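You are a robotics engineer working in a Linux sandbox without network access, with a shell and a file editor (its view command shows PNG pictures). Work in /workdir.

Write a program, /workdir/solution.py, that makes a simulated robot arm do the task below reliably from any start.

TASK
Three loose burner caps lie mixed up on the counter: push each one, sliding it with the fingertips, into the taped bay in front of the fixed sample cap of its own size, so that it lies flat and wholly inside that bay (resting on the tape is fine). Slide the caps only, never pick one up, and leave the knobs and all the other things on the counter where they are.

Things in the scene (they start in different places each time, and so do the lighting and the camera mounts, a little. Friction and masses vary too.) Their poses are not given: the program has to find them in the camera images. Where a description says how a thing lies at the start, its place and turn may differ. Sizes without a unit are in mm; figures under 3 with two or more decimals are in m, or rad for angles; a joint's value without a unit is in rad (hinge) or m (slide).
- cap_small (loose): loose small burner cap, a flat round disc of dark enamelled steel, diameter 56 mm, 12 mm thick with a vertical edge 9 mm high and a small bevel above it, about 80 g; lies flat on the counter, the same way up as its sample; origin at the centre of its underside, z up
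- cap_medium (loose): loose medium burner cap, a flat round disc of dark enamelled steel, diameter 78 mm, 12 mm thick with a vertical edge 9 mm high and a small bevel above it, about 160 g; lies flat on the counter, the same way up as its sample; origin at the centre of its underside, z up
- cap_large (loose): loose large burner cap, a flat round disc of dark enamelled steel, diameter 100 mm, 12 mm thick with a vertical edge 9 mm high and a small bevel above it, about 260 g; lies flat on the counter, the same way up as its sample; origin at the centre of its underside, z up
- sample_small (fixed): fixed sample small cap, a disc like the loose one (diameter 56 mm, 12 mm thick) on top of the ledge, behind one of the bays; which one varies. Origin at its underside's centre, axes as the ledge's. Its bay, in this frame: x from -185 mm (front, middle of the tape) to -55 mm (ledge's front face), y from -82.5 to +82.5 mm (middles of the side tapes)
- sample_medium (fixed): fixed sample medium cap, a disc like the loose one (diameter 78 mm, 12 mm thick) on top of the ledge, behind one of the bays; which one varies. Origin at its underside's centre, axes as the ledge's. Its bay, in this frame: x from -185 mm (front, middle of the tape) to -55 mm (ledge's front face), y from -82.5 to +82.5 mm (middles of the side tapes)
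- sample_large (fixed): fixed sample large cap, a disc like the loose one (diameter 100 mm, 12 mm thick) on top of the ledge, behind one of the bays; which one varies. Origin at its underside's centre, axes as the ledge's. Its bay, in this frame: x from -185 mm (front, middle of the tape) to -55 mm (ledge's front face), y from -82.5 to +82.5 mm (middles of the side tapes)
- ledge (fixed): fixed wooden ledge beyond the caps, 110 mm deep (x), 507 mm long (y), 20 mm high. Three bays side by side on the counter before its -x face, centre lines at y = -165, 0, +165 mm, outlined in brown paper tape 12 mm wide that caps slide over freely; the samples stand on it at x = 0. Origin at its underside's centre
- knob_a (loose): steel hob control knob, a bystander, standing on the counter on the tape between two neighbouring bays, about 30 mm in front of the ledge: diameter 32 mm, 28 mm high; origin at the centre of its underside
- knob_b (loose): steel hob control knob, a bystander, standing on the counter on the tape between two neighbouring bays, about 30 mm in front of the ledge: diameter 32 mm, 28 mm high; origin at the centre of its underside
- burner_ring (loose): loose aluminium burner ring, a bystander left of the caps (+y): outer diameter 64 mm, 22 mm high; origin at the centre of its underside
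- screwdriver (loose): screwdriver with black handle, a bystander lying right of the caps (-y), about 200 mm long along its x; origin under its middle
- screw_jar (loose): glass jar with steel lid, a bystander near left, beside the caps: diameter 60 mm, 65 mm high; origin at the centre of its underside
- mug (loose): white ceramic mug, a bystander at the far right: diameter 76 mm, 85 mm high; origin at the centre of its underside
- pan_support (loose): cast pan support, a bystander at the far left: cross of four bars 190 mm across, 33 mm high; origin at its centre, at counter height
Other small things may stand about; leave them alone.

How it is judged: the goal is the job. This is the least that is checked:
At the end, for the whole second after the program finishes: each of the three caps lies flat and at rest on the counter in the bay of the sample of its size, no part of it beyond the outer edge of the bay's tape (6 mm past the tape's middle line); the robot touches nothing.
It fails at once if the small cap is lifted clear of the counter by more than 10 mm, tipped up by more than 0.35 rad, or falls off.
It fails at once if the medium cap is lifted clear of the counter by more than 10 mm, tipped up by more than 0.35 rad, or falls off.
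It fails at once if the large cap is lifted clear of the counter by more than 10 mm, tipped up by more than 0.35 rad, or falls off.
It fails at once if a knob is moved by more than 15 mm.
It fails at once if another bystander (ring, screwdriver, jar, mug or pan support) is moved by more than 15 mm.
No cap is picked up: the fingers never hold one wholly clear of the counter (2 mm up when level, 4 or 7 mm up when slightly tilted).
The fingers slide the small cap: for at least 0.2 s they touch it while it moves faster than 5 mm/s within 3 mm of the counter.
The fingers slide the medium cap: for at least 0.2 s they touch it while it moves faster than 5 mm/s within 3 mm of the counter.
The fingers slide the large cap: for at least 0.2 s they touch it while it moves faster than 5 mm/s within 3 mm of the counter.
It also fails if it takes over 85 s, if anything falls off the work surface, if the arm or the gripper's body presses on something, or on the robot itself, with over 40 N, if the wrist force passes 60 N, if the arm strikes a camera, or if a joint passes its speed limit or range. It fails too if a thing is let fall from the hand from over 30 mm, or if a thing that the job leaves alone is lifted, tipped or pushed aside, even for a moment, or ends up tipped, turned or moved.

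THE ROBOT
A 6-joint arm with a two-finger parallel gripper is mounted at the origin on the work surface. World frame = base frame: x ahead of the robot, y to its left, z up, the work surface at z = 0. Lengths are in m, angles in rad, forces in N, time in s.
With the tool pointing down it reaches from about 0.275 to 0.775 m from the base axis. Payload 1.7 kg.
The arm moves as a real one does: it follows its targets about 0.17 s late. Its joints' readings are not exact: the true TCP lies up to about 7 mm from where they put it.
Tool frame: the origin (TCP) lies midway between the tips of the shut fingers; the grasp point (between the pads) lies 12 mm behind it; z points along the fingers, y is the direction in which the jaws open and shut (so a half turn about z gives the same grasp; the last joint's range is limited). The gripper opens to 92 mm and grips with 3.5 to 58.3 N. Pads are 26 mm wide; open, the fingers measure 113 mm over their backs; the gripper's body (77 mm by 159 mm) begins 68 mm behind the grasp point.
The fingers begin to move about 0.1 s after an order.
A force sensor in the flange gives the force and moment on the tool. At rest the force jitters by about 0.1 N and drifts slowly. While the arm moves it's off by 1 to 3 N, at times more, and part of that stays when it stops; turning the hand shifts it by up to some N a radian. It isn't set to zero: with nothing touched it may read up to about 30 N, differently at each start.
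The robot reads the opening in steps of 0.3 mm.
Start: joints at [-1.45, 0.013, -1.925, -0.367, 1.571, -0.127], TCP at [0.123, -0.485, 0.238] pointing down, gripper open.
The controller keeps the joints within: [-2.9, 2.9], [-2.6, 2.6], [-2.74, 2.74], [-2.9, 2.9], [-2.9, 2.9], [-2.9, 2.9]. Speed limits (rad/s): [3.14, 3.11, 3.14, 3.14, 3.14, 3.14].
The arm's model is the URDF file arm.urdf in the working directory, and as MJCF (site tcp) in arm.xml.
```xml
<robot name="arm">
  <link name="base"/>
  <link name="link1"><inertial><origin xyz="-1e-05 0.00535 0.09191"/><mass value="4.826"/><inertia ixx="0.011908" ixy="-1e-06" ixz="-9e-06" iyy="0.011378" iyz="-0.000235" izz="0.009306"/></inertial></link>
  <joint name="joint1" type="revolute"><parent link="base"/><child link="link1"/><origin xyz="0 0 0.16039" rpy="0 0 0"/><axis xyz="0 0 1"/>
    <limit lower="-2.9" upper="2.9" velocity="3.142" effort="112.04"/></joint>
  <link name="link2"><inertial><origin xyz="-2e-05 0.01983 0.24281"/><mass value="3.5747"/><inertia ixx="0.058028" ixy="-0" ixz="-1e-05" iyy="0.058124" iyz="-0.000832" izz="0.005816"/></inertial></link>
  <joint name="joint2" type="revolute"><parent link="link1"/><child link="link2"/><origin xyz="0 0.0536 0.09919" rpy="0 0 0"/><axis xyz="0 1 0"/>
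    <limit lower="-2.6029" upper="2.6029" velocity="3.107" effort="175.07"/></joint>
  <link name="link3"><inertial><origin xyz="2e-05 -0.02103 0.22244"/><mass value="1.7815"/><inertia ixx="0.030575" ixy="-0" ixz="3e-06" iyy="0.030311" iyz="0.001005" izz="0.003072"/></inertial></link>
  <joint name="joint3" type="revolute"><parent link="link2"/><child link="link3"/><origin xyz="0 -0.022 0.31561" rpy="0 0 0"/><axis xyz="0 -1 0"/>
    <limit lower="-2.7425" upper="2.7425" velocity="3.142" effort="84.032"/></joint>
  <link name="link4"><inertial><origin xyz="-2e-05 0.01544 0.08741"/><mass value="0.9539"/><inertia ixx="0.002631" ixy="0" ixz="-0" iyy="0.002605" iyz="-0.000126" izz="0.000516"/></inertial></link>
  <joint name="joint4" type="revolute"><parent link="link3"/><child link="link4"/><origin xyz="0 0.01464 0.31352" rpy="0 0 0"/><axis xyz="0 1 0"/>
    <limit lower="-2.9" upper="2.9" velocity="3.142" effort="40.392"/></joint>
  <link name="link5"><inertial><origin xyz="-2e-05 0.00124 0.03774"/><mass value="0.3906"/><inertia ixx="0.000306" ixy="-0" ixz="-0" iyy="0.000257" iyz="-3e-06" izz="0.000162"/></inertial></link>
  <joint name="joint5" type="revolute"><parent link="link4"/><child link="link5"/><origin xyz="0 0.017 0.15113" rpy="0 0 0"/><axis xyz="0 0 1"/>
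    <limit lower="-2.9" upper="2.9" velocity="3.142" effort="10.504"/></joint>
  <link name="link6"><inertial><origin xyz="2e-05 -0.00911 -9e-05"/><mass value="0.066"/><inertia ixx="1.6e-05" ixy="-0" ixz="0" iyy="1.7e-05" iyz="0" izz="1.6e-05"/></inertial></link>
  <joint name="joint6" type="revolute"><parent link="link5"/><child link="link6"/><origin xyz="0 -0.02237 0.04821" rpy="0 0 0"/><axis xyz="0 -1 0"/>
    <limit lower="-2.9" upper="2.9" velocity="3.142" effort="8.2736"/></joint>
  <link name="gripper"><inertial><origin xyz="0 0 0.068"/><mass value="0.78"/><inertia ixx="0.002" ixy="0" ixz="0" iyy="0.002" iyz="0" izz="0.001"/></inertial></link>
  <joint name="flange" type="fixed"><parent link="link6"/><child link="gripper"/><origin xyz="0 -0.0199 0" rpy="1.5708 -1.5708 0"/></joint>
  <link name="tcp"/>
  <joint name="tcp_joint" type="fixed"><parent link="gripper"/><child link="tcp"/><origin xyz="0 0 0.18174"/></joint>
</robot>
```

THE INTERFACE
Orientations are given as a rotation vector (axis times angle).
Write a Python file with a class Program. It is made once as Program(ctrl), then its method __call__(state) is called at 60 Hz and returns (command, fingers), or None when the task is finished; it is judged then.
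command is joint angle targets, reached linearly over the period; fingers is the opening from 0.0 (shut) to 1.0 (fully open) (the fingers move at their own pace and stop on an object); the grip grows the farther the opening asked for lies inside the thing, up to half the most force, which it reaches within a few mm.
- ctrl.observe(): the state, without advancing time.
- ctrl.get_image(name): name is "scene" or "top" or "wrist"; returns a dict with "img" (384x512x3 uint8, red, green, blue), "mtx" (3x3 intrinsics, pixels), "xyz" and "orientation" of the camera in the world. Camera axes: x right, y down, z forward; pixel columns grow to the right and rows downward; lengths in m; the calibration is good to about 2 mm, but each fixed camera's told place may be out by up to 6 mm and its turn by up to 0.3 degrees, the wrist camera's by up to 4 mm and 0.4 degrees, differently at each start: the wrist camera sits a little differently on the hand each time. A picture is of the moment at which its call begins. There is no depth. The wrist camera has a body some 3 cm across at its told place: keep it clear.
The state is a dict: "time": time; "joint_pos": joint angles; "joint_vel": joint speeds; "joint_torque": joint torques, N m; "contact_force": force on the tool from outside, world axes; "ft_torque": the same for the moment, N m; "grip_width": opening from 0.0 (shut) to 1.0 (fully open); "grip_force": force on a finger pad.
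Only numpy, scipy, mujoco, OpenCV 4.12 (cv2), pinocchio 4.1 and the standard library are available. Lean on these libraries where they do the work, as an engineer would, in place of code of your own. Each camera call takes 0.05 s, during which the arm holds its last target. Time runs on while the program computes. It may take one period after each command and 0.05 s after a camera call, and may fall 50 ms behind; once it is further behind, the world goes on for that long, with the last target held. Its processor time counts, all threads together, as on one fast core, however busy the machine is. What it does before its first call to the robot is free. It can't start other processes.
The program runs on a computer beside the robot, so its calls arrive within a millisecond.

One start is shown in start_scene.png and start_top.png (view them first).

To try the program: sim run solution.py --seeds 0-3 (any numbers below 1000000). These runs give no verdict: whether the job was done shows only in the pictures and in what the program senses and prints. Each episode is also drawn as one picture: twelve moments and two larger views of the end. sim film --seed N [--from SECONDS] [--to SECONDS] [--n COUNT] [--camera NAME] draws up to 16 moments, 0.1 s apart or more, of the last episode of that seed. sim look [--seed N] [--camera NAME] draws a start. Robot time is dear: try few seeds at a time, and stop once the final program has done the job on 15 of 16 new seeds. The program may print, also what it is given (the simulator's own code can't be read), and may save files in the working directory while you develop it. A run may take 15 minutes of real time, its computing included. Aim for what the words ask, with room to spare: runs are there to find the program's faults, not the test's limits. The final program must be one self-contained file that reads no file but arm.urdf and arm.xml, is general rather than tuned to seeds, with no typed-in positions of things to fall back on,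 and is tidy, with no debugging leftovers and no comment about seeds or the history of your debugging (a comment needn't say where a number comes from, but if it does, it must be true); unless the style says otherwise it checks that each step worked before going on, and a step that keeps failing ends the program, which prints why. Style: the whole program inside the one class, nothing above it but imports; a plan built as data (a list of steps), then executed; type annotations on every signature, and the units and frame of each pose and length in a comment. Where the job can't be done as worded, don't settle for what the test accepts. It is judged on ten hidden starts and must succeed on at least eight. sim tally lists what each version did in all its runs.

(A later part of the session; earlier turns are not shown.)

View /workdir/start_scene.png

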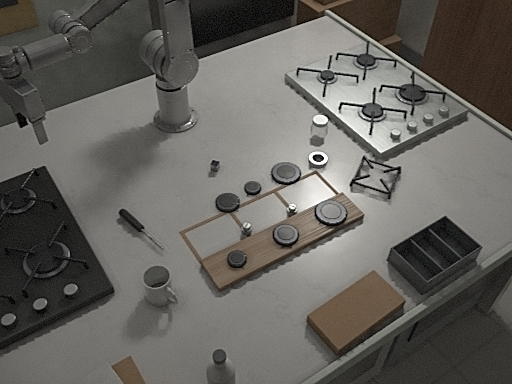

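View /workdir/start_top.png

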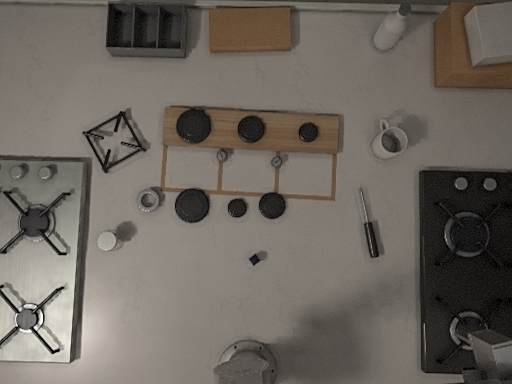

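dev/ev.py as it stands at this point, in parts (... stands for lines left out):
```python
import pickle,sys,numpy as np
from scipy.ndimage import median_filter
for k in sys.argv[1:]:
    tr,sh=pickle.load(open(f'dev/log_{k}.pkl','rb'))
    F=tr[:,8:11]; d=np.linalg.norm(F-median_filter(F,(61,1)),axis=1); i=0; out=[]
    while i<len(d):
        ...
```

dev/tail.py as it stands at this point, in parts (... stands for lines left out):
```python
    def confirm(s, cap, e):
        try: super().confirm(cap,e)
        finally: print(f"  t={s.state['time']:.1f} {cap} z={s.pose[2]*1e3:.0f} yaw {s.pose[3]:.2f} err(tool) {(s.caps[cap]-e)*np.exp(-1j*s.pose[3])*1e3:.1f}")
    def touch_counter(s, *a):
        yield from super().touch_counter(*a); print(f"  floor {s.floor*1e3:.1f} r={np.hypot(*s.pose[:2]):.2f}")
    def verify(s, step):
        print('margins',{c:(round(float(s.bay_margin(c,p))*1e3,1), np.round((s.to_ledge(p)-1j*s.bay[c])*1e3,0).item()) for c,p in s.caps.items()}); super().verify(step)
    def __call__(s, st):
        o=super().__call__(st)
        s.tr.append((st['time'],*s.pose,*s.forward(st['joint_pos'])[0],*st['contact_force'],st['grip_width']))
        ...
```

```bash
cd /workdir; sim tally; python3 dev/ev.py 06a080 9ff873 de0f1f; python3 -c "
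import cv2,numpy as np
cv2.imwrite('m.png',np.hstack([cv2.imread(f'pics/film_5_{s}.png')[675:,600:] for s in (11,16,88)]))"
```

View /workdir/m.png

```text
version 1, dev/probe.py: 1 runs, on seeds 1; peak wrist force 1 N, highest fall 0 mm, largest shift of a thing to be left alone 0 mm
version 2, dev/dbg.py: 1 runs, on seeds 3; peak wrist force 37 N, highest fall 0 mm, largest shift of a thing to be left alone 0 mm
version 3, dev/dbg.py: 3 runs, on seeds 11,16,88; peak wrist force 15 N, highest fall 0 mm, largest shift of a thing to be left alone 0 mm
The program as it stands hasn't run.
06a080 18.8s:15N 26.6s:10N 34.0s:8N 48.6s:8N | dz -2.8..3.4
9ff873 19.6s:15N 28.5s:12N 40.0s:16N | dz -3.7..2.3
de0f1f 18.8s:12N 40.5s:7N 54.0s:10N | dz -2.8..5.3
```

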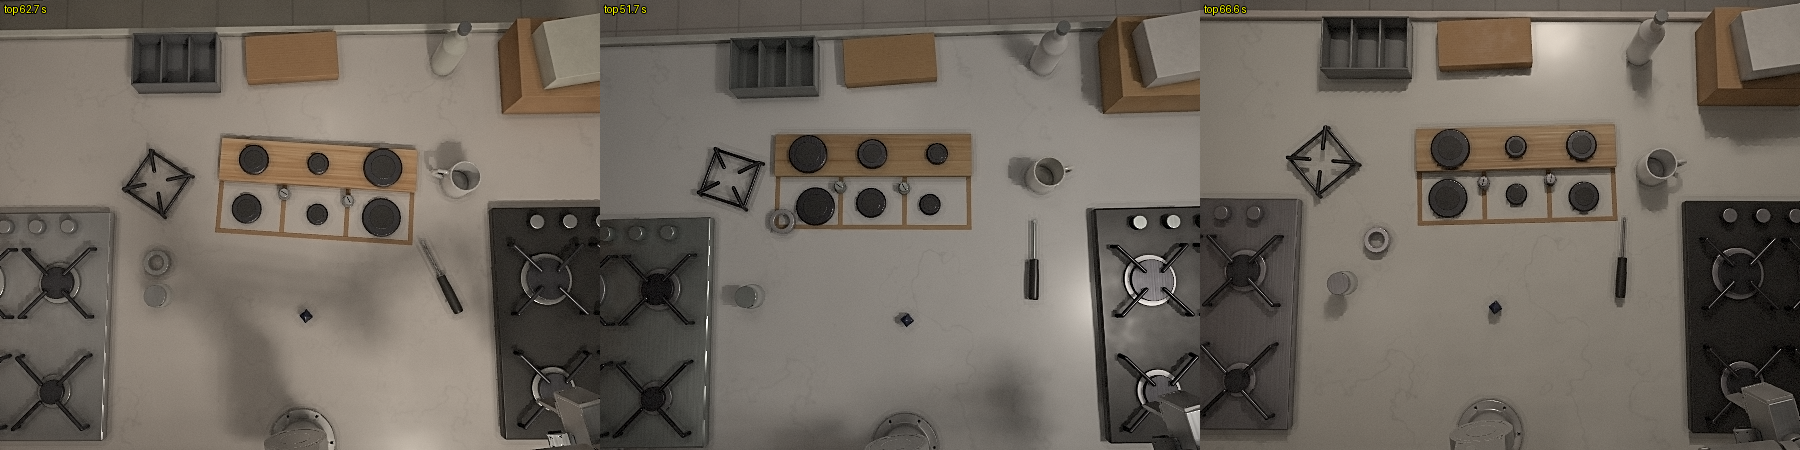

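```bash
cd /workdir; cat > dev/dz.py <<'E'
import pickle,sys,numpy as np,cv2
rows=[]
for k in sys.argv[1:]:
    tr,sh=pickle.load(open(f'dev/log_{k}.pkl','rb'))
    im=np.full((420,2000,3),255,np.uint8); X=lambda t:((t-15)*38).astype(int)
    for z in range(-4,12,2): cv2.line(im,(0,300-z*20),(2000,300-z*20),(220,220,220)); cv2.putText(im,str(z),(0,300-z*20),0,.4,(0,0,0))
    for t in range(15,68,2): cv2.putText(im,str(t),(int((t-15)*38),415),0,.4,(0,0,0))
    r=np.hypot(tr[:,1],tr[:,2]); vr=np.gradient(r)*60
    for y,c in ((tr[:,3]*1e3,(0,0,0)),(tr[:,7]*1e3,(0,0,255)),(vr*30+9,(255,0,0)),(np.gradient(tr[:,4])*60+9,(0,160,0))):
        cv2.polylines(im,[np.c_[X(tr[:,0]),np.clip(300-y*20,-9,500).astype(int)]],False,c,1,cv2.LINE_AA)
    rows.append(im)
cv2.imwrite('m.png',np.vstack(rows))
E
python3 dev/dz.py 06a080 9ff873 de0f1f
```

View /workdir/m.png

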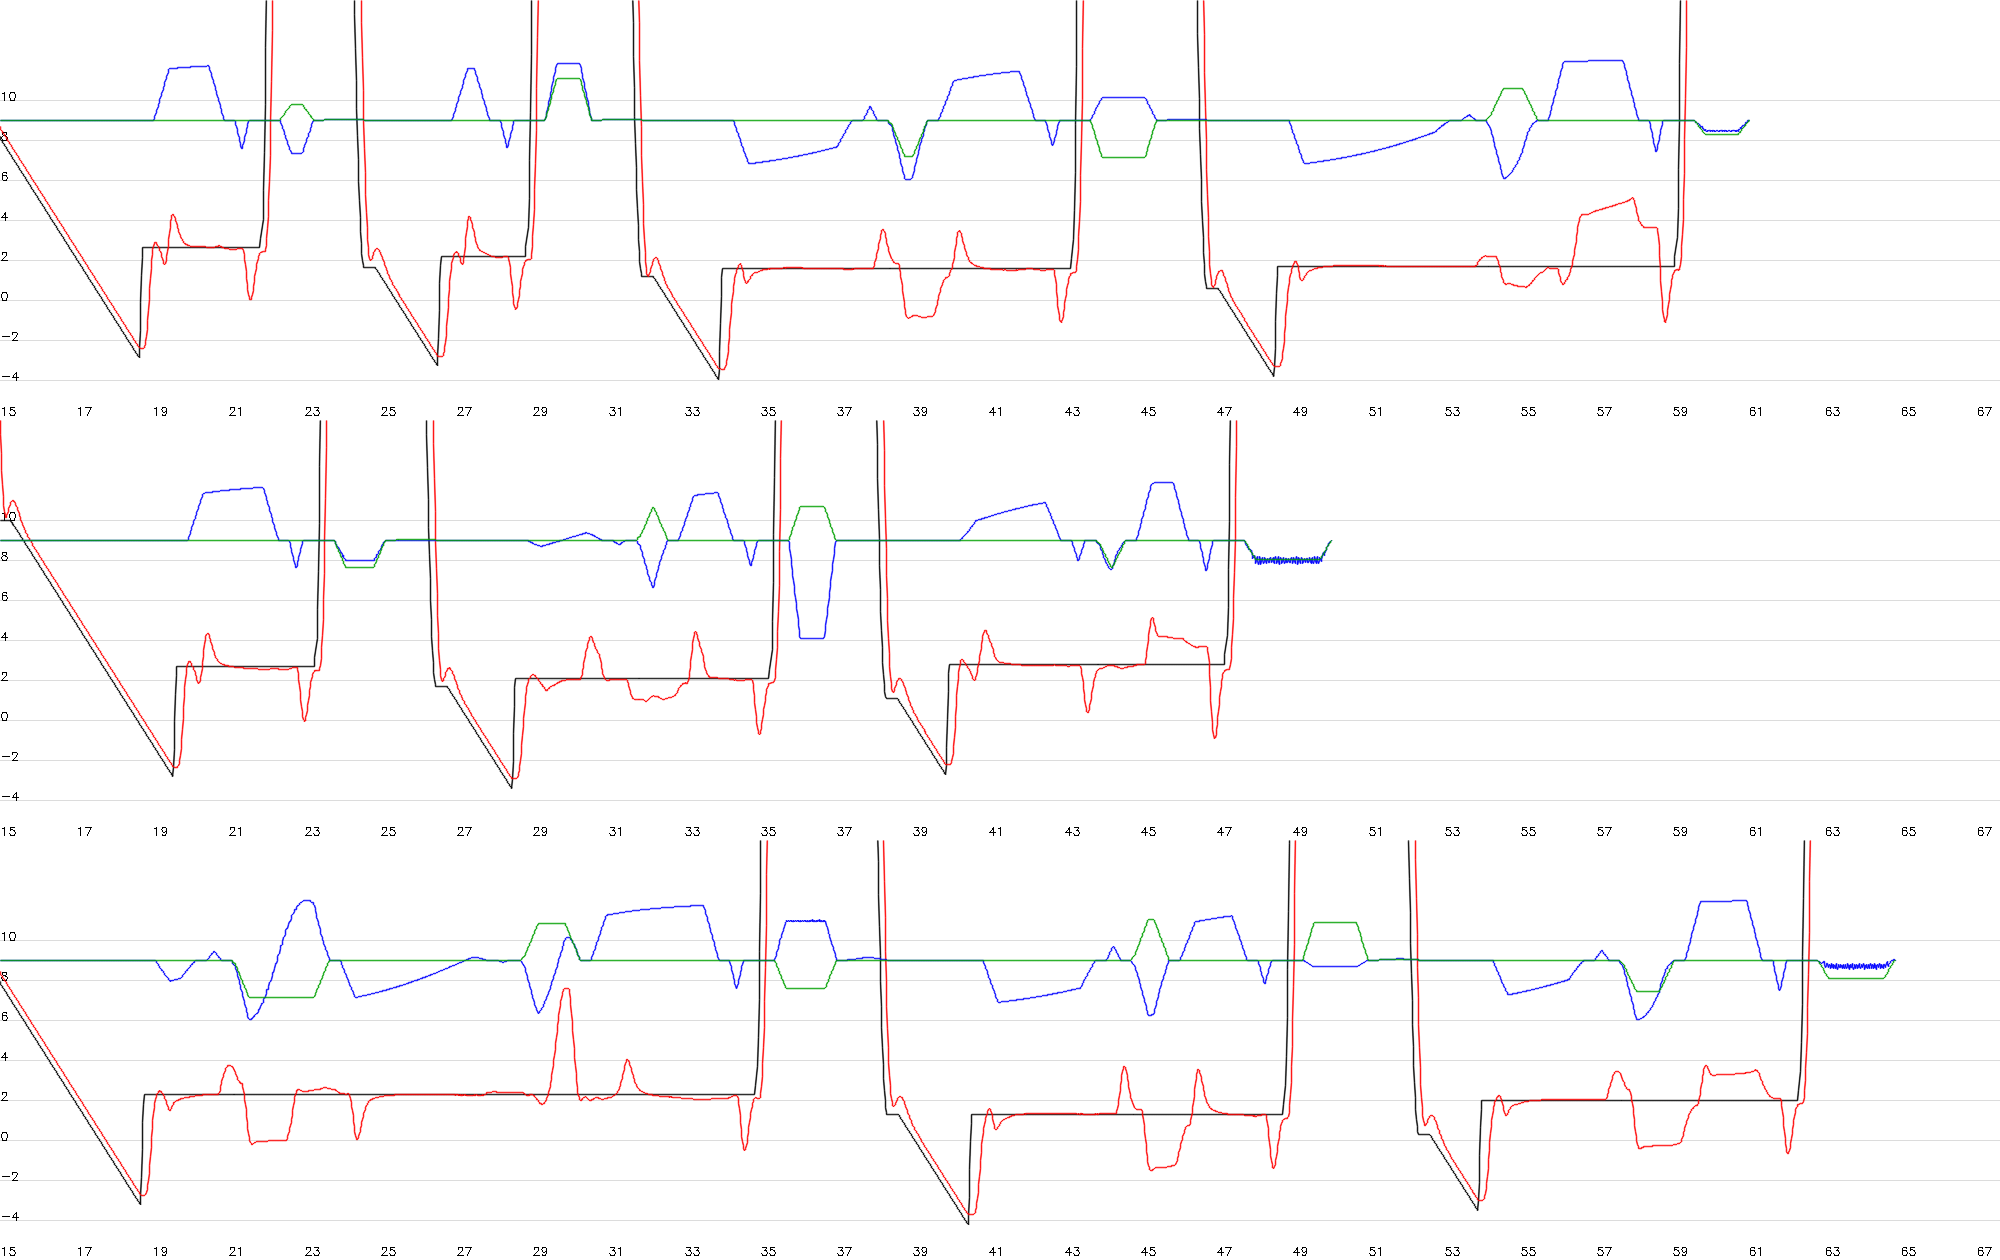

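```bash
cd /workdir; cat > solution.py <<'E'
import itertools
import math
import operator
from typing import Any, Iterator, NamedTuple, Optional

import cv2
import mujoco
import numpy as np
from scipy import ndimage, optimize, sparse
from scipy.sparse.csgraph import dijkstra
from scipy.spatial.transform import Rotation


class Program:
    """Pushes three burner caps into the bays of their samples.

    The top camera maps the counter, the wrist camera ties that map to the arm, and a graph search
    plans straight strokes that keep clear of everything else. The fingers push partly open, so
    that a cap centres itself between their front edges.

    Lengths are in m, angles in rad, times in s, forces in N. A point in the plane is the complex
    number x + iy, seen from above, in one of these frames:
      map:   the world as the top camera tells it; heights are from the counter
      ledge: origin at the centre of the ledge, x from the bays towards the ledge
      arm:   the world as the joint readings tell it
      tool:  origin at the TCP, x towards the wrist camera, which is the direction of pushing
    A pose is (x, y, z, yaw) of the TCP in the arm frame, tool down; yaw is the heading of tool x.
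    """

    class Failure(Exception):
        """A step did not work."""

    class Step(NamedTuple):
        action: str  # name of the method that carries the step out
        cap: str = ""
        yaw: float = 0.0  # the hand's heading; rad, arm frame
        target: complex = 0j  # where a push leaves the cap's centre; m, map frame

    class Shot(NamedTuple):
        image: np.ndarray  # rows x columns x RGB, float
        projection: np.ndarray  # 3x4, from m to pixels; map frame for the top camera, arm frame for the wrist's
        eye: np.ndarray  # the camera's place; m, same frame

    class Lattice(NamedTuple):
        cells: np.ndarray  # places for a cap's centre; m, map frame
        cost: np.ndarray  # s to push the cap to each cell, risk included
        previous: np.ndarray  # each node's predecessor; the first len(cells) nodes are the cells

    Command = tuple[np.ndarray, float]  # joint targets in rad, finger opening from 0 to 1
    Motion = Iterator[Command]
    Places = dict[str, complex]  # centre of each cap; m, map frame
    Route = tuple[float, list[Step]]  # cost in s, infinite if there is no way, and the pushes

    # The things on the counter; m, positions in the ledge frame.
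    RADIUS = {"large": 0.050, "medium": 0.039, "small": 0.028}  # largest first, as they are searched for
    RIM_HEIGHT = 0.009
    LEDGE_HEIGHT = 0.020
    LEDGE_FACE = -0.055
    LEDGE_HALF_LENGTH = 0.2535
    BAY_FRONT = -0.185
    BAY_PITCH = 0.165
    TAPE_HALF_WIDTH = 0.006
    MUG_RADIUS = 0.038
    MUG_HEIGHT = 0.085

    # The hand; m, tool frame.
    FULL_OPENING = 0.092
    FINGER_HALF_WIDTH = 0.013  # along x
    FINGER_THICKNESS = 0.009  # along y, without the pad
    PAD_THICKNESS = 0.003  # along y
    BODY_RADIUS = 0.095
    STAND_OFF = 0.010  # gap between fingers and cap while the hand lands, swings or lifts
    CRADLE_ANGLE = 0.66  # rad from the line of the push to each finger, seen from the cap's centre
    MAX_TURN = 2.45  # rad from the arm's bearing; farther round, the wrist camera nears the forearm

    # The motion.
    PERIOD = 1 / 60  # s
    SETTLE_TIME = 0.3  # s
    LAST_START = 80.0  # s; nothing lengthy is begun later
    HOVER_HEIGHT = 0.110  # m, TCP in the arm frame; clears the mug
    PUSH_HEIGHT = 0.005  # m, fingertips above the counter
    SWING_HEIGHT = 0.010  # m, likewise; the hand dips a little when joints reverse
    REACH = (0.29, 0.75)  # m from the base axis
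    TRAVEL_SPEED = 0.45  # m/s
    PUSH_SPEED = 0.10  # m/s
    TOUCH_SPEED = 0.003  # m/s; the contact is stiff and the arm answers late
    TURN_SPEED = 2.1  # rad/s
    TOUCH_FORCE = 3.0  # N
    BUMP_FORCE = 15.0  # N
    ATTEMPTS = 3

    # The map and the planner; m, map frame.
    PIXEL = 0.002
    MAP_CORNER = 0.18 - 0.56j  # the map covers the counter ahead of the arm
    MAP_SHAPE = (360, 560)  # pixels along x and y
    TAPE_BLUR = 0.020  # from a tape's middle line, as far as its colour is smeared
    LEDGE_SHADOW = 0.022  # as far as the ledge's shadow may reach
    CAP_SHADOW = 0.018  # as far as a cap's shadow may reach
    CELL = 0.006
    MIN_CLEARANCE = 0.004
    MIN_BAY_MARGIN = 0.002  # from a cap to the outer edge of the tape
    PLACE_TOLERANCE = 0.007  # between where a cap should be and where it is seen
    STROKE_COST = 3.0  # s to bring the hand behind a cap
    AWKWARD_COST = 15.0  # s per cap, above which it may pay to move one cap aside first

    def __init__(self, ctrl: Any) -> None:
        cv2.setNumThreads(1)
        self.ctrl = ctrl
        self.model = mujoco.MjModel.from_xml_path("arm.xml")
        self.data = mujoco.MjData(self.model)
        self.grid = self.raster(self.MAP_CORNER, self.MAP_SHAPE)  # m, map frame

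        self.state = ctrl.observe()
        self.joints = np.array(self.state["joint_pos"])  # rad, as last commanded
        position, rotation = self.forward(self.joints)
        self.home = np.append(position, math.atan2(rotation[1, 0], rotation[0, 0]))  # pose; m and rad, arm frame
        self.pose = self.home  # as last commanded
        self.opening = 1.0
        self.engaged = ""  # the cap that the lowered fingers stand behind, if any
        self.floor: Optional[float] = None  # m, arm frame: TCP height at the last touch of the counter

        self.ledge_origin = 0j  # m, map frame
        self.ledge_axis = 1 + 0j  # the ledge's x axis in the map frame
        self.bay: dict[str, float] = {}  # centre line of each cap's bay; m, ledge frame
        self.caps: Program.Places = {}
        self.pushed: set[str] = set()
        self.free_space = np.zeros(self.MAP_SHAPE)  # m from each pixel to the nearest bystander or the ledge
        self.mug = 0j  # m, map frame; the only bystander as high as the gripper's body

        # A wrist sighting of the map point p, made at a given yaw, reads
        # map_gain * p + map_shift + camera_bias * exp(i * yaw) in the arm frame.
        self.sightings: list[tuple[complex, float, complex]] = []  # p in m, yaw in rad, reading in m
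        self.registered = False
        self.map_gain = 1 + 0j
        self.map_shift = 0j  # m, arm frame
        self.camera_bias = 0j  # m, tool frame

        self.plan = [self.Step("map_counter"), self.Step("plan_sightings")]
        self.job = self.execute()

    def __call__(self, state: dict[str, Any]) -> Optional[Command]:
        self.state = state
        return next(self.job, None)

    # ---------------------------------------------------------------- the plan and its steps

    def execute(self) -> Motion:
        """Carries out the steps in turn; after a failure it maps the counter again and plans anew."""
        failures: list[tuple[str, str]] = []
        while self.plan:
            step = self.plan.pop(0)
            try:
                # Steps that do not move the arm return None.
                yield from getattr(self, step.action)(step) or ()
            except self.Failure as failure:
                yield from self.lift()
                failures.append((step.action, step.cap))
                if failures.count(failures[-1]) >= self.ATTEMPTS or self.state["time"] > self.LAST_START:
                    print(f"Stopped at {step.action}: {failure}")
                    return
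                print(f"Trying again after {step.action}: {failure}")
                resume = "plan_pushes" if self.registered else "plan_sightings"
                self.plan = [self.Step("withdraw"), self.Step("map_counter"), self.Step(resume)]
        print("Done: each cap lies in the bay of its sample.")

    def map_counter(self, step: Step) -> None:
        """Finds the ledge, the caps and the outlines of everything else with the top camera."""
        shot = self.shoot("top", frames=4)
        self.find_ledge(shot)
        self.find_caps(shot)
        self.find_bystanders(shot)
        self.find_mug(shot)

    def plan_sightings(self, step: Step) -> None:
        """Plans a look at each cap from right to left, the first from two sides to expose the camera's bias."""
        self.sightings = []
        right, middle, left = self.right_to_left(self.caps)
        views = [(right, -1.1), (right, 1.1), (middle, 0.4), (left, -0.4)]  # rad from the cap's bearing
        self.plan += [self.Step("sight", cap, np.angle(self.caps[cap]) + turn) for cap, turn in views]
        self.plan += [self.Step("register"), self.Step("plan_pushes")]

    def sight(self, step: Step) -> Motion:
        """Measures a mapped cap with the wrist camera."""
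        yield from self.hover(step.cap, step.yaw)
        self.sightings.append((self.caps[step.cap], step.yaw, self.read_wrist(step.cap)))

    def register(self, step: Step) -> None:
        """Fits the map-to-arm transform and the wrist camera's bias to the sightings."""
        places, yaws, readings = (np.array(column) for column in zip(*self.sightings))
        design = np.column_stack([places, np.ones(len(places)), np.exp(1j * yaws)])
        prior = np.diag([0.1, 0.0, 0.1])  # holds the gain near 1 and the bias near 0 where the sightings say little
        fit = np.linalg.lstsq(np.vstack([design, prior]), np.append(readings - places, np.zeros(3)), rcond=None)[0]
        misfit = np.abs(design @ fit - (readings - places)).max()
        if misfit > self.PLACE_TOLERANCE:
            raise self.Failure(f"the top and wrist cameras disagree by {misfit * 1000:.0f} mm")
        self.map_gain, self.map_shift, self.camera_bias = 1 + fit[0], fit[1], fit[2]
        self.registered = True

    def plan_pushes(self, step: Step) -> None:
        """Plans the pushes for the caps that are not in their bays but have room there, and the final check."""
        loose = [cap for cap in self.RADIUS if not self.is_placed(cap)]
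        todo = [cap for cap in loose if np.isfinite(self.goal_cost(cap, self.grid, {})).any()]
        if loose and not todo:
            raise self.Failure(f"a bystander leaves the {loose[0]} cap no room in its bay")
        cost, pushes = self.best_order(self.caps, todo, math.inf)
        if cost > self.AWKWARD_COST * len(todo):
            for cap in todo:
                parking_cost, parking = self.park(cap, todo)
                if parking_cost < cost:
                    rest_cost, rest = self.best_order({**self.caps, cap: parking[-1].target}, todo, cost - parking_cost)
                    if parking_cost + rest_cost < cost:
                        cost, pushes = parking_cost + rest_cost, parking + rest
        if math.isinf(cost):
            raise self.Failure("the caps cannot reach their bays without touching something else")
        self.plan += pushes + [self.Step("verify")]

    def push(self, step: Step) -> Motion:
        """Slides a cap along a straight line to the step's target and checks that it got there."""
        cap, yaw = step.cap, step.yaw
        if self.state["time"] > self.LAST_START:
            raise self.Failure("no time is left for another push")
        swing = self.swing_path(cap, yaw)
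        if swing is None:
            yield from self.land(cap, yaw)
        else:
            yield from self.glide(swing, self.PUSH_SPEED, 0.4, guarded=True)
        yield from self.move(self.at_height(self.floor + self.PUSH_HEIGHT), self.PUSH_SPEED, 0.05)
        yield from self.settle()
        seated = self.pose_behind(cap, step.target, yaw, 0.0, self.floor + self.PUSH_HEIGHT)
        yield from self.move(seated, self.PUSH_SPEED, 0.4, guarded=True)
        yield from self.settle()
        self.pushed.add(cap)
        released = self.pose_behind(cap, step.target, yaw, self.STAND_OFF, self.floor + self.SWING_HEIGHT)
        yield from self.move(released, self.PUSH_SPEED, 0.2)
        yield from self.settle()
        self.confirm(cap, step.target)

    def withdraw(self, step: Step) -> Motion:
        """Takes the arm out of the top camera's view."""
        yield from self.travel(self.home)

    def verify(self, step: Step) -> Motion:
        """Checks the bays with the top camera or, when time is short, by the last wrist measurements."""
        yield from self.lift()
        if self.state["time"] < self.LAST_START:
            yield from self.withdraw(step)
            self.find_caps(self.shoot("top", frames=2))
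        for cap in self.RADIUS:
            if not self.is_placed(cap):
                raise self.Failure(f"the {cap} cap is not wholly inside its bay")

    def is_placed(self, cap: str) -> bool:
        return cap in self.pushed and self.bay_margin(cap, self.caps[cap]) >= self.MIN_BAY_MARGIN

    # ---------------------------------------------------------------- frames

    def to_arm(self, point: complex) -> complex:
        """From the map frame to the arm frame; m."""
        return self.map_gain * point + self.map_shift

    def to_map(self, point: complex) -> complex:
        """From the arm frame to the map frame; m."""
        return (point - self.map_shift) / self.map_gain

    def to_ledge(self, points: np.ndarray | complex) -> np.ndarray | complex:
        """From the map frame to the ledge frame; m."""
        return (points - self.ledge_origin) / self.ledge_axis

    def raster(self, corner: complex, shape: tuple[int, int]) -> np.ndarray:
        """Pixel centres in m, in the frame of the corner; rows run along x, columns along y."""
        rows, columns = np.indices(shape)
        return corner + self.PIXEL * (rows + 1j * columns)

    @staticmethod
    def right_to_left(places: Places) -> list[str]:
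        return [cap for _, cap in sorted((place.imag, cap) for cap, place in places.items())]

    # ---------------------------------------------------------------- seeing

    def shoot(self, camera: str, frames: int = 1) -> Shot:
        """Takes a picture, averaged over several frames against noise."""
        views = [self.ctrl.get_image(camera) for _ in range(frames)]
        eye = np.array(views[0]["xyz"])
        to_camera = Rotation.from_rotvec(views[0]["orientation"]).as_matrix().T
        projection = np.array(views[0]["mtx"]) @ np.column_stack([to_camera, -to_camera @ eye])
        return self.Shot(np.mean([view["img"] for view in views], axis=0, dtype=np.float32), projection, eye)

    @staticmethod
    def sample(shot: Shot, channel: np.ndarray, points: np.ndarray, height: float) -> np.ndarray:
        """A channel's values at a 2-D array of points at one height (m, the shot's frame); NaN out of view."""
        u, v, w = (row[0] * points.real + row[1] * points.imag + row[2] * height + row[3] for row in shot.projection)
        return cv2.remap(channel, np.float32(u / w), np.float32(v / w), cv2.INTER_CUBIC, borderValue=math.nan)

    @staticmethod
    def log_red(shot: Shot) -> np.ndarray:
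        """The channel in which dark enamel stands out from counter, tape and wood alike."""
        return np.log(shot.image[..., 0] + 10)

    @staticmethod
    def brownness(shot: Shot) -> np.ndarray:
        """About 0 on grey things under any light, positive on wood and tape."""
        red, blue = shot.image[..., 0], shot.image[..., 2]
        return (red - blue * np.median(red / (blue + 1))) / np.median(shot.image.mean(axis=2))

    def kernel(self, radius: float) -> np.ndarray:
        """A round structuring element for a raster; radius in m."""
        size = 2 * round(radius / self.PIXEL) + 1
        return cv2.getStructuringElement(cv2.MORPH_ELLIPSE, (size, size))

    def disc_score(self, view: np.ndarray, radius: float) -> np.ndarray:
        """From -1 to 1, how much each pixel of a raster looks like the centre of a dark disc (radius in m)."""
        reach = round(radius / self.PIXEL) + 2
        offsets = self.raster(-reach * self.PIXEL * (1 + 1j), (2 * reach + 1, 2 * reach + 1))
        weight = np.maximum(0, 1 - np.abs(np.abs(offsets) - radius) / self.PIXEL)
        outward = weight * np.exp(1j * np.angle(offsets)) / weight.sum()
        along_x, along_y = (np.nan_to_num(slope) for slope in np.gradient(view))
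        strength = np.hypot(along_x, along_y) + 0.12
        return cv2.filter2D(along_x / strength, -1, outward.real) + cv2.filter2D(along_y / strength, -1, outward.imag)

    def locate(self, shot: Shot, cap: str, base: float, grid: np.ndarray, allowed: np.ndarray) -> tuple[complex, float]:
        """Centre and apparent radius of a cap lying at the height base on allowed points of a raster.

        All in m, in the shot's frame.
        """
        view = self.sample(shot, self.log_red(shot), grid, base + self.RIM_HEIGHT)
        # Under glare only a thin rim of a cap stays dark; erosion widens it, and the disc with it.
        view = cv2.erode(np.nan_to_num(view, nan=np.nanmedian(view)), self.kernel(2 * self.PIXEL))
        score = self.disc_score(view, self.RADIUS[cap] + 2 * self.PIXEL)
        return self.fit_outline(shot, cap, base, grid.flat[np.argmax(score * allowed)])

    def fit_outline(self, shot: Shot, cap: str, base: float, guess: complex) -> tuple[complex, float]:
        """Centre and apparent radius of a cap lying at the height base near guess; m, the shot's frame."""
        radius = self.RADIUS[cap]
        rays = np.exp(2j * np.pi * np.arange(90) / 90)
        radii = radius + np.linspace(-0.007, 0.007, 57)  # m
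        profiles = self.sample(shot, self.log_red(shot), guess + rays[:, None] * radii, base + self.RIM_HEIGHT)
        slopes = ndimage.gaussian_filter1d(profiles, 3, axis=1, order=1)
        in_view = np.isfinite(slopes).all(axis=1)
        if in_view.mean() < 0.5:
            raise self.Failure(f"the {cap} cap is out of view")
        rays = rays[in_view]
        outline = guess + rays * radii[slopes[in_view].argmax(axis=1)]
        # Where the camera sees the cap's side, the outline is the lower edge and not the rim.
        overhang = ((complex(*shot.eye[:2]) - guess) / rays).real - radius
        outline -= rays * np.maximum(overhang, 0) * self.RIM_HEIGHT / (shot.eye[2] - base)

        def misfit(circle: np.ndarray) -> np.ndarray:
            """From each point of the outline to the circle (x, y, radius); m."""
            return np.abs(outline - complex(*circle[:2])) - circle[2]

        fit = optimize.least_squares(misfit, [guess.real, guess.imag, radius], loss="cauchy", f_scale=0.0005)
        if np.median(np.abs(fit.fun)) > 0.0015 or abs(fit.x[2] / radius - 1) > 0.09:
            raise self.Failure(f"no outline of the {cap} cap is seen")
        return complex(*fit.x[:2]), fit.x[2]

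    def locate_all(self, shot: Shot, base: float, allowed: np.ndarray) -> Places:
        """One cap of each size, lying at the height base in m on allowed pixels of the map."""
        places = {}
        for cap, radius in self.RADIUS.items():
            places[cap] = self.locate(shot, cap, base, self.grid, allowed)[0]
            allowed = allowed & (np.abs(self.grid - places[cap]) > radius)
        return places

    def find_ledge(self, shot: Shot) -> None:
        """Locates the ledge by its three samples, which also tell whose bay is which."""
        brown = np.nan_to_num(self.sample(shot, self.brownness(shot), self.grid, self.LEDGE_HEIGHT))
        wood = np.uint8(brown > 0.5 * np.percentile(brown, 97))
        wood = cv2.morphologyEx(wood, cv2.MORPH_OPEN, self.kernel(2 * self.TAPE_HALF_WIDTH))
        bridge = np.ones((1, round(2.6 * self.RADIUS["large"] / self.PIXEL)), np.uint8)  # spans a sample
        samples = self.locate_all(shot, self.LEDGE_HEIGHT, cv2.morphologyEx(wood, cv2.MORPH_CLOSE, bridge) > 0)
        order = self.right_to_left(samples)
        self.bay = dict(zip(order, (-self.BAY_PITCH, 0.0, self.BAY_PITCH)))
        self.ledge_origin = sum(samples.values()) / 3
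        self.ledge_axis = np.exp(1j * np.angle((samples[order[2]] - samples[order[0]]) / 1j))
        if max(abs(self.to_ledge(samples[cap]) - 1j * self.bay[cap]) for cap in order) > self.PLACE_TOLERANCE:
            raise self.Failure("the three samples are not seen in a row on the ledge")

    def find_caps(self, shot: Shot) -> None:
        before_ledge = self.to_ledge(self.grid).real < self.LEDGE_FACE
        self.caps = self.locate_all(shot, 0.0, before_ledge & self.in_reach(self.grid))

    def without_tape(self, shot: Shot, to_tape: np.ndarray, to_cap: np.ndarray) -> np.ndarray:
        """The map's log brightness with the tape cancelled by its colour; each pixel's distances are in m."""
        brightness = self.sample(shot, cv2.cvtColor(shot.image, cv2.COLOR_RGB2GRAY), self.grid, self.RIM_HEIGHT)
        brown = self.sample(shot, self.brownness(shot), self.grid, self.RIM_HEIGHT)
        # The camera blurs colour more than brightness, so the fit mixes several blurs of the colour.
        blurs = np.stack([brown] + [cv2.GaussianBlur(brown, (0, 0), sigma) for sigma in (1.5, 3.0)], axis=-1)
        front_half = self.to_ledge(self.grid).real < (self.BAY_FRONT + self.LEDGE_FACE) / 2
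        bare = (to_tape < self.TAPE_BLUR) & (to_cap > self.CAP_SHADOW) & front_half
        design = np.concatenate([slope[bare] for slope in np.gradient(blurs, axis=(0, 1))])
        wanted = np.concatenate([slope[bare] for slope in np.gradient(brightness)])

        def misfit(mix: np.ndarray) -> np.ndarray:
            return design @ mix - wanted

        tape = blurs @ optimize.least_squares(misfit, np.zeros(3), loss="soft_l1").x
        near_tape = cv2.GaussianBlur(np.float32(to_tape < 1.3 * self.TAPE_BLUR), (0, 0), 2)
        return np.log(np.maximum(np.nan_to_num(brightness - tape * near_tape), 0) + 10)

    def find_bystanders(self, shot: Shot) -> None:
        """Takes every outline that is not tape or a cap for a bystander, sharp shadows included."""
        local = self.to_ledge(self.grid)
        x, y = local.real, np.abs(local.imag)  # m, ledge frame, folded about the middle bay
        to_side_tape = np.abs(np.abs(y - self.BAY_PITCH) - self.BAY_PITCH / 2)
        to_front_tape = np.hypot(x - self.BAY_FRONT, np.maximum(y - 1.5 * self.BAY_PITCH, 0))
        to_tape = np.where((x > self.BAY_FRONT) & (x < 0), np.minimum(to_side_tape, to_front_tape), to_front_tape)
        to_ledge = np.hypot(np.maximum(np.abs(x) + self.LEDGE_FACE, 0), np.maximum(y - self.LEDGE_HALF_LENGTH, 0))
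        to_cap = np.min([np.abs(self.grid - place) - self.RADIUS[cap] for cap, place in self.caps.items()], axis=0)

        view = cv2.GaussianBlur(self.without_tape(shot, to_tape, to_cap), (0, 0), 0.8)
        gain = np.where(to_tape < self.TAPE_BLUR, 700, 1000)  # Canny needs integers; traces of tape count less
        along_x, along_y = (np.int16(slope * gain) for slope in np.gradient(view))
        edges = cv2.Canny(along_y, along_x, 26, 45, L2gradient=True) > 0
        edges &= (to_ledge > self.LEDGE_SHADOW) & (to_cap > 3 * self.PIXEL)
        # An outline that stays close to a cap is that cap's shadow; a very short one is noise.
        labels, count = ndimage.label(ndimage.binary_dilation(edges), np.ones((3, 3)))
        beyond_shadow = np.bincount(labels[edges & (to_cap > self.CAP_SHADOW)], minlength=count + 1)
        edges &= beyond_shadow[labels] >= 6
        solid = cv2.morphologyEx(np.uint8(edges), cv2.MORPH_CLOSE, self.kernel(9 * self.PIXEL))
        to_solid = self.PIXEL * cv2.distanceTransform(1 - solid, cv2.DIST_L2, cv2.DIST_MASK_PRECISE)
        self.free_space = np.minimum(to_solid, to_ledge)

    def find_mug(self, shot: Shot) -> None:
        """Finds the mug, on the right, by its shaded inside."""
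        view = self.sample(shot, self.log_red(shot), self.grid, self.MUG_HEIGHT)
        local = self.to_ledge(self.grid)
        beside_ledge = local.imag < -self.LEDGE_HALF_LENGTH
        before_ledge = (local.imag < 0) & (local.real < self.LEDGE_FACE - self.MUG_RADIUS)
        allowed = beside_ledge | before_ledge
        for cap, place in self.caps.items():
            allowed &= np.abs(self.grid - place) > self.RADIUS[cap] + self.MUG_RADIUS
        self.mug = self.grid.flat[np.argmax(self.disc_score(view, 0.9 * self.MUG_RADIUS) * allowed)]

    def read_wrist(self, cap: str) -> complex:
        """The centre of the cap ahead of the fingers, as the wrist camera tells it; m, arm frame."""
        shot = self.shoot("wrist")
        expected = complex(*self.pose[:2]) + (self.seat(cap) + self.STAND_OFF) * np.exp(1j * self.pose[3])
        patch = self.raster(expected - 45 * self.PIXEL * (1 + 1j), (91, 91))
        near = np.abs(patch - expected) < 0.03  # m; covers the errors of both cameras and the arm
        centre, apparent_radius = self.locate(shot, cap, 0.0, patch, near)
        # The cap's known size makes up for the error in the camera's height.
        nadir = complex(*shot.eye[:2])
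        return nadir + (centre - nadir) * self.RADIUS[cap] / apparent_radius

    def confirm(self, cap: str, expected: complex) -> None:
        """Updates a cap's place from the wrist camera and checks it against expected (m, map frame)."""
        self.caps[cap] = self.to_map(self.read_wrist(cap) - self.camera_bias * np.exp(1j * self.pose[3]))
        error = abs(self.caps[cap] - expected)
        if error > self.PLACE_TOLERANCE:
            raise self.Failure(f"the {cap} cap lies {error * 1000:.0f} mm from where it should")

    # ---------------------------------------------------------------- planning

    def half_gap(self, cap: str) -> float:
        """From the TCP to the edge of each finger that pushes a cap; m along tool y."""
        return self.RADIUS[cap] * math.sin(self.CRADLE_ANGLE)

    def seat(self, cap: str) -> float:
        """From the TCP to the centre of a cap that touches both fingers; m along tool x."""
        return self.FINGER_HALF_WIDTH + self.RADIUS[cap] * math.cos(self.CRADLE_ANGLE)

    def in_reach(self, points: np.ndarray) -> np.ndarray:
        """Whether the hand can stand at these points; m, map frame."""
        return (np.abs(points) > self.REACH[0]) & (np.abs(points) < self.REACH[1])

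    def bay_margin(self, cap: str, places: np.ndarray | complex) -> np.ndarray:
        """From a cap at these places (map frame) to the outer edge of its bay's tape; m, negative outside."""
        local = self.to_ledge(places)
        margin = np.minimum(local.real - self.BAY_FRONT, self.BAY_PITCH / 2 - np.abs(local.imag - self.bay[cap]))
        return np.where(local.real < self.LEDGE_FACE, margin + self.TAPE_HALF_WIDTH - self.RADIUS[cap], -np.inf)

    def lookup(self, field: np.ndarray, points: np.ndarray) -> np.ndarray:
        """A map raster's values at points in m, map frame; 0 outside the map."""
        index = (points - self.MAP_CORNER) / self.PIXEL
        return ndimage.map_coordinates(field, [index.real, index.imag], order=1)

    def space_for(self, cap: str, places: Places) -> np.ndarray:
        """From each pixel of the map to the nearest bystander, the ledge or another of these caps; m."""
        to_caps = [np.abs(self.grid - place) - self.RADIUS[other] for other, place in places.items() if other != cap]
        return np.min([self.free_space, *to_caps], axis=0)

    def hand_clearance(self, cap: str, places: np.ndarray, directions: np.ndarray, space: np.ndarray) -> np.ndarray:
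        """Room in m round a hand that stands off a cap at these places (m, map frame), facing these unit directions.

        It is 0 where the arm cannot hold the hand so.
        """
        tcp = places - (self.seat(cap) + self.STAND_OFF) * directions
        across = np.linspace(-1, 1, 4) * (self.half_gap(cap) + self.FINGER_THICKNESS)
        outline = itertools.product((-self.FINGER_HALF_WIDTH, self.FINGER_HALF_WIDTH), across)  # m, tool frame
        fingers = [self.lookup(space, tcp + complex(x, y) * directions) for x, y in outline]
        body = np.abs(tcp - self.mug) - self.MUG_RADIUS - self.BODY_RADIUS
        feasible = self.in_reach(tcp) & (np.abs(np.angle(directions / tcp)) < self.MAX_TURN)
        return np.min([body, *fingers], axis=0) * feasible

    @staticmethod
    def risk(clearance: np.ndarray) -> np.ndarray:
        """The time in s worth spending to avoid a clearance in m."""
        return 30 * np.exp(-np.maximum(clearance, -0.01) / 0.006)

    def goal_cost(self, cap: str, ends: np.ndarray, places: Places) -> np.ndarray:
        """The cost in s of leaving a cap for good at these ends (m, map frame) among the other caps."""
        clearance = self.lookup(self.space_for(cap, places), ends) - self.RADIUS[cap]
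        margin = self.bay_margin(cap, ends)
        off_centre = np.abs(self.to_ledge(ends) - complex((self.BAY_FRONT + self.LEDGE_FACE) / 2, self.bay[cap]))
        cost = self.risk(clearance) + self.risk(margin) + (off_centre / 0.016) ** 2  # 1 s at 0.016 m
        return np.where((clearance >= self.MIN_CLEARANCE) & (margin >= 2 * self.MIN_BAY_MARGIN), cost, np.inf)

    def explore(self, cap: str, places: Places) -> Lattice:
        """The cheapest strokes that take one of these caps to every cell of a lattice on the counter.

        Each cell has one node for the cap lying alone, and one for each direction of pushing it.
        """
        start, space = places[cap], self.space_for(cap, places)
        rows, columns = np.mgrid[-55:56, -120:121]
        points = start + self.CELL * (rows + 1j * columns)  # m, map frame
        clearance = self.lookup(space, points) - self.RADIUS[cap]
        least = min(self.MIN_CLEARANCE, clearance[points == start].item())  # a cap may start closer
        local = self.to_ledge(points)
        before_ledge = (local.real < self.LEDGE_FACE) & (np.abs(local.imag) < 1.5 * self.LEDGE_HALF_LENGTH)
        usable = ((clearance >= least) & self.in_reach(points) & before_ledge) | (points == start)
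        usable = np.pad(usable[3:-3, 3:-3], 3)  # keeps the longest stride inside the array
        cells, count = points[usable], int(usable.sum())
        alone = np.arange(count)
        number = np.full(points.shape, -1)
        number[usable] = alone
        rows, columns = np.nonzero(usable)
        strides = [(i, j) for i, j in itertools.product(range(-3, 4), repeat=2) if math.gcd(i, j) == 1]
        edges = []
        for layer, (i, j) in enumerate(strides, start=1):
            stride = self.CELL * complex(i, j)
            hand = self.hand_clearance(cap, cells, np.array(stride / abs(stride)), space)
            midway = self.lookup(space, cells + stride / 2) - self.RADIUS[cap]
            ahead = number[rows + i, columns + j]
            lands = hand >= self.MIN_CLEARANCE
            slides = lands & (ahead >= 0) & lands[ahead] & (midway >= least)
            pace = 1 / self.PUSH_SPEED + self.risk(np.minimum(midway, hand)) / 0.04  # s/m; a risk counts per 0.04 m
            pushing = alone + layer * count
            edges += [(alone[lands], pushing[lands], self.STROKE_COST + self.risk(hand[lands])),
                      (pushing[slides], pushing[ahead[slides]], abs(stride) * pace[slides]),
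                      (pushing[lands], alone[lands], np.full(lands.sum(), self.PERIOD))]
        tails, heads, weights = (np.concatenate(column) for column in zip(*edges))
        graph = sparse.csr_matrix((weights, (tails, heads)), shape=((len(strides) + 1) * count,) * 2)
        cost, previous = dijkstra(graph, indices=number[points == start].item(), return_predecessors=True)
        # Staying put, or nearly so, is not a push.
        return self.Lattice(cells, np.where(np.abs(cells - start) > 1.5 * self.CELL, cost[:count], np.inf), previous)

    def cheapest(self, cap: str, lattice: Lattice, end_cost: np.ndarray) -> Route:
        """The route to the best cell, given the cost in s of ending on each."""
        total = lattice.cost + end_cost
        node = int(total.argmin())
        cost = float(total[node])
        corners: list[complex] = []  # m, map frame
        while math.isfinite(cost) and node >= 0:
            if node < len(lattice.cells):
                corners.insert(0, complex(lattice.cells[node]))
            node = lattice.previous[node]
        return cost, [self.Step("push", cap, self.heading(a, b), b) for a, b in itertools.pairwise(corners)]

    def heading(self, start: complex, end: complex) -> float:
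        """The yaw for a push from start to end (m, map frame), within half a turn of the arm's bearing."""
        return float(np.angle(start) + np.angle(self.map_gain * (end - start) / start))

    def route(self, cap: str, places: Places) -> Route:
        """Takes one of these caps to its bay past the others."""
        lattice = self.explore(cap, places)
        return self.cheapest(cap, lattice, self.goal_cost(cap, lattice.cells, places))

    def best_order(self, places: Places, todo: list[str], budget: float) -> Route:
        """The cheapest way to place these caps one after another, if there is one within the budget in s."""
        if not todo:
            return 0.0, []
        best: Program.Route = (math.inf, [])
        for cost, pushes in sorted((self.route(cap, places) for cap in todo), key=operator.itemgetter(0)):
            limit = min(budget, best[0])
            if cost + self.STROKE_COST * (len(todo) - 1) < limit:
                last = pushes[-1]
                others = [cap for cap in todo if cap != last.cap]
                rest_cost, rest = self.best_order({**places, last.cap: last.target}, others, limit - cost)
                if cost + rest_cost < limit:
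                    best = (cost + rest_cost, pushes + rest)
        return best

    def park(self, cap: str, todo: list[str]) -> Route:
        """Takes a cap off the ways that the others would take if each were alone."""
        lattice = self.explore(cap, self.caps)
        room = self.lookup(self.space_for(cap, self.caps), lattice.cells) - self.RADIUS[cap]
        for other in set(todo) - {cap}:
            corners = [self.caps[other]] + [push.target for push in self.route(other, {other: self.caps[other]})[1]]
            for start, end in itertools.pairwise(corners):
                way = np.linspace(start - self.RADIUS[other] * (end - start) / abs(end - start), end, 30)
                to_way = np.abs(lattice.cells[:, None] - way).min(axis=1)
                room = np.minimum(room, to_way - self.RADIUS[other] - self.RADIUS[cap])
        to_bay = np.abs(self.to_ledge(lattice.cells) - complex(self.BAY_FRONT, self.bay[cap]))
        return self.cheapest(cap, lattice, self.risk(room / 2) + to_bay / self.PUSH_SPEED / 2)

    # ---------------------------------------------------------------- moving

    def forward(self, joints: np.ndarray) -> tuple[np.ndarray, np.ndarray]:
        """The TCP's position in m and its rotation matrix, arm frame."""
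        self.data.qpos[:] = joints
        mujoco.mj_kinematics(self.model, self.data)
        return self.data.site("tcp").xpos.copy(), self.data.site("tcp").xmat.reshape(3, 3).copy()

    def command(self, pose: np.ndarray) -> Command:
        """The command for a pose (m and rad, arm frame) close to the last one."""
        cos, sin = math.cos(pose[3]), math.sin(pose[3])
        wanted = np.array([[cos, sin, 0], [sin, -cos, 0], [0, 0, -1]])
        jacobian = np.zeros((6, 6))
        for _ in range(2):
            position, rotation = self.forward(self.joints)
            mujoco.mj_comPos(self.model, self.data)
            mujoco.mj_jacSite(self.model, self.data, jacobian[:3], jacobian[3:], self.model.site("tcp").id)
            error = np.append(pose[:3] - position, Rotation.from_matrix(wanted @ rotation.T).as_rotvec())
            self.joints = self.joints + np.linalg.solve(jacobian, error)
        self.pose = pose
        return self.joints, self.opening

    def settle(self) -> Motion:
        """Lets the arm catch up with its target."""
        for _ in range(round(self.SETTLE_TIME / self.PERIOD)):
            yield self.joints, self.opening

    def force(self) -> np.ndarray:
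        """The wrist's reading, offset included; N, arm frame."""
        return np.array(self.state["contact_force"])

    def glide(self, path: np.ndarray, speed: float, ramp: float, guarded: bool = False) -> Motion:
        """Follows evenly spaced poses (m and rad, arm frame) at up to speed in m/s, reached in ramp s."""
        turns = path[:, 3] - np.arctan2(path[:, 1], path[:, 0])
        cruise = max(np.linalg.norm(np.diff(path[:, :3], axis=0), axis=1).sum() / speed,
                     np.abs(np.diff(turns)).sum() / self.TURN_SPEED, self.PERIOD)
        balanced = math.sqrt(cruise * ramp)  # a short move never reaches full speed
        boxes = (np.ones(math.ceil(span / self.PERIOD)) for span in (max(cruise, balanced), min(ramp, balanced)))
        trapezoid = np.convolve(*boxes)
        unloaded = self.force()
        for progress in np.cumsum(trapezoid) / trapezoid.sum():
            # The sensor's offset turns with the hand, so only the vertical force tells during a turn.
            load = (self.force() - unloaded) * ((1, 1, 1) if np.ptp(path[:, 3]) == 0 else (0, 0, 1))
            if guarded and np.linalg.norm(load) > self.BUMP_FORCE:
                yield self.command(np.append(self.forward(self.state["joint_pos"])[0], self.pose[3]))
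                raise self.Failure("the hand met something unexpected")
            yield self.command(np.array([np.interp(progress, np.linspace(0, 1, len(path)), axis) for axis in path.T]))

    def move(self, pose: np.ndarray, speed: float, ramp: float, guarded: bool = False) -> Motion:
        """Goes straight to a pose (m and rad, arm frame) at up to speed in m/s, reached in ramp s."""
        yield from self.glide(np.array([self.pose, pose]), speed, ramp, guarded)

    def at_height(self, height: float) -> np.ndarray:
        """The present pose at another height; m, arm frame."""
        return np.array([*self.pose[:2], height, self.pose[3]])

    def pose_behind(self, cap: str, place: complex, yaw: float, gap: float, height: float) -> np.ndarray:
        """The pose gap m short of touching a cap at place (m, map frame); yaw and height in the arm frame."""
        tcp = self.to_arm(place) - (self.seat(cap) + gap) * np.exp(1j * yaw)
        return np.array([tcp.real, tcp.imag, height, yaw])

    def lift(self) -> Motion:
        self.engaged = ""
        if self.pose[2] < self.HOVER_HEIGHT and not math.isclose(self.pose[2], self.HOVER_HEIGHT):
            yield from self.move(self.at_height(self.HOVER_HEIGHT), self.TRAVEL_SPEED, 0.25)

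    def travel(self, pose: np.ndarray) -> Motion:
        """Lifts the hand and takes it on an arc round the base to a pose; m and rad, arm frame."""
        yield from self.lift()
        ends = [[math.hypot(x, y), math.atan2(y, x), z, yaw] for x, y, z, yaw in (self.pose, pose)]
        distance, bearing, height, yaw = np.linspace(*ends, 100).T
        path = np.column_stack([distance * np.cos(bearing), distance * np.sin(bearing), height, yaw])
        yield from self.glide(path, self.TRAVEL_SPEED, 0.3)

    def hover(self, cap: str, yaw: float) -> Motion:
        """Holds the hand above its landing place behind a cap, fingers set for it; yaw in rad, arm frame."""
        yield from self.lift()
        self.opening = 2 * (self.half_gap(cap) - self.PAD_THICKNESS) / self.FULL_OPENING
        yield from self.travel(self.pose_behind(cap, self.caps[cap], yaw, self.STAND_OFF, self.HOVER_HEIGHT))
        yield from self.settle()

    def swing_path(self, cap: str, yaw: float) -> Optional[np.ndarray]:
        """Poses that take the lowered hand round a cap to a new yaw (rad, arm frame); None if that is not clear."""
        if self.engaged != cap:
            return None
        place, yaws = self.caps[cap], np.linspace(self.pose[3], yaw, 60)
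        room = self.hand_clearance(cap, np.array(place), np.exp(1j * yaws), self.space_for(cap, self.caps))
        if room.min() < 3 * self.MIN_CLEARANCE:
            return None
        path = np.array([self.pose_behind(cap, place, angle, self.STAND_OFF, self.pose[2]) for angle in yaws])
        return path + np.linspace(self.pose - path[0], 0, len(path))

    def land(self, cap: str, yaw: float) -> Motion:
        """Brings the fingertips down on the counter behind a cap, which tells its height; yaw in rad, arm frame."""
        yield from self.hover(cap, yaw)
        self.confirm(cap, self.caps[cap])
        floor, doubt = (0.0, 0.010) if self.floor is None else (self.floor, 0.0035)  # m, arm frame
        self.floor = None
        above = self.pose_behind(cap, self.caps[cap], yaw, self.STAND_OFF, floor + doubt)
        yield from self.move(above, self.TRAVEL_SPEED / 2, 0.5, guarded=True)
        yield from self.settle()
        unloaded = self.force()[2]
        while self.force()[2] - unloaded < self.TOUCH_FORCE:
            if self.pose[2] < floor - 1.5 * doubt:
                raise self.Failure("the counter is not felt under the fingers")
            yield self.command(self.at_height(self.pose[2] - self.TOUCH_SPEED * self.PERIOD))
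        self.floor = self.forward(self.state["joint_pos"])[0][2]
        self.engaged = cap
E
python3 - <<'E'
s=open('dev/off.py').read()
s=s.replace("f=p.fit_disc","f=p.fit_outline").replace("p.fit_disc=fd","p.fit_outline=fd").replace("p.space_among({k:v for k,v in caps.items() if k!=s.cap})","p.space_for(s.cap,caps)").replace("np.round(getattr(p,'mug_score',0),2),","")
open('dev/off.py','w').write(s)
s=open('dev/tail.py').read()
s=s.replace("def touch_counter(s, *a):\n        yield from super().touch_counter(*a)","def land(s, *a):\n        yield from super().land(*a)")
s=s.replace("""        print('margins',""","""        try: yield from super().verify(step)
        finally: print('margins',""").replace("; super().verify(step)\n","\n")
open('dev/tail.py','w').write(s)
E
export OMP_NUM_THREADS=1
for s in $(seq 97 144); do sim look --seed $s --camera top >/dev/null; done
for a in 1 37 73 109; do python3 dev/off.py "range($a,$a+36)" > dev/o$a.txt 2>&1 & done; wait; cat dev/o{1,37,73,109}.txt | awk '{ if (length($6)>6 || $10<9 || $12<9 || NF>14 || $14<10) print }'; cat dev/o{1,37,73,109}.txt | wc -l; awk 'length>120' solution.py
```

```text
2 map 0.00 plan 2.43  len 0.00 cap 1000 hand 1000 margin 0 the caps cannot reach their bays without touching something else
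3 map 0.85 plan 6.38 sssmmll len 0.98 cap 14 hand 18 margin 15 
4 map 0.90 plan 1.19 ssmll len 0.72 cap 8 hand 11 margin 18 
5 map 0.90 plan 1.28 llsmmm len 0.99 cap 8 hand 14 margin 19 
11 map 0.84 plan 5.39 smmmll len 1.16 cap 6 hand 6 margin 17 
12 map 0.74 plan 5.03 sssllmm len 0.80 cap 8 hand 19 margin 22 
13 map 0.80 plan 5.49 smmsll len 0.96 cap 17 hand 6 margin 18 
15 map 0.84 plan 4.49 mssmmll len 1.12 cap 14 hand 36 margin 21 
16 map 0.80 plan 6.41 smmll len 0.73 cap 4 hand 30 margin 11 
27 map 0.78 plan 4.40 smmml len 0.76 cap 11 hand 21 margin 6 
48 map 0.77 plan 4.44 mllssmm len 1.13 cap 20 hand 26 margin 16 
50 map 0.83 plan 0.83 mmsslll len 1.34 cap 19 hand 22 margin 17 
51 map 0.74 plan 5.01 sllmmm len 1.27 cap 6 hand 12 margin 20 
62 map 0.77 plan 5.39 slllmm len 0.75 cap 7 hand 19 margin 17 
77 map 0.84 plan 1.20 sssmmll len 0.86 cap 18 hand 35 margin 18 
85 map 0.79 plan 1.51 llssmmm len 0.98 cap 18 hand 29 margin 18 
86 map 0.00 plan 1.91  len 0.00 cap 1000 hand 1000 margin 0 the caps cannot reach their bays without touching something else
88 map 0.74 plan 4.80 mmmmssll len 1.39 cap 19 hand 26 margin 17 
99 map 0.76 plan 6.98 llsmmmm len 0.86 cap 14 hand 11 margin 16 
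103 map 0.79 plan 5.91 lllmmms len 1.24 cap 6 hand 11 margin 20 
105 map 0.88 plan 0.42 ssmmm len 0.71 cap 21 hand 26 margin -297 
110 map 0.96 plan 5.36 mmslllmm len 1.31 cap 13 hand 21 margin 18 
111 map 0.97 plan 5.09 lmmssll len 1.40 cap 19 hand 23 margin 17 
112 map 0.98 plan 5.04 sllmmss len 1.10 cap 8 hand 25 margin 5 
114 map 0.87 plan 3.26 lsmmlll len 1.38 cap 17 hand 12 margin 18 
117 map 0.00 plan 5.57  len 0.00 cap 1000 hand 1000 margin 0 the caps cannot reach their bays without touching something else
121 map 0.00 plan 5.29  len 0.00 cap 1000 hand 1000 margin 0 the caps cannot reach their bays without touching something else
122 map 0.82 plan 0.59 smm len 0.46 cap 24 hand 24 margin -186 
123 map 0.85 plan 1.66 mmmssll len 1.06 cap 17 hand 33 margin 19 
126 map 0.93 plan 6.86 llsmm len 0.78 cap 13 hand 19 margin 8 
129 map 0.77 plan 4.24 mmsllmm len 0.82 cap 18 hand 19 margin 18 
131 map 0.91 plan 7.00 sllllmm len 1.07 cap 16 hand 9 margin 20 
133 map 0.79 plan 4.80 sllmmss len 1.05 cap 19 hand 32 margin 17 
134 map 0.79 plan 1.25 mllls len 1.01 cap 6 hand 13 margin 15 
139 map 0.75 plan 7.34 llssmm len 1.02 cap 7 hand 40 margin 9 
144
```

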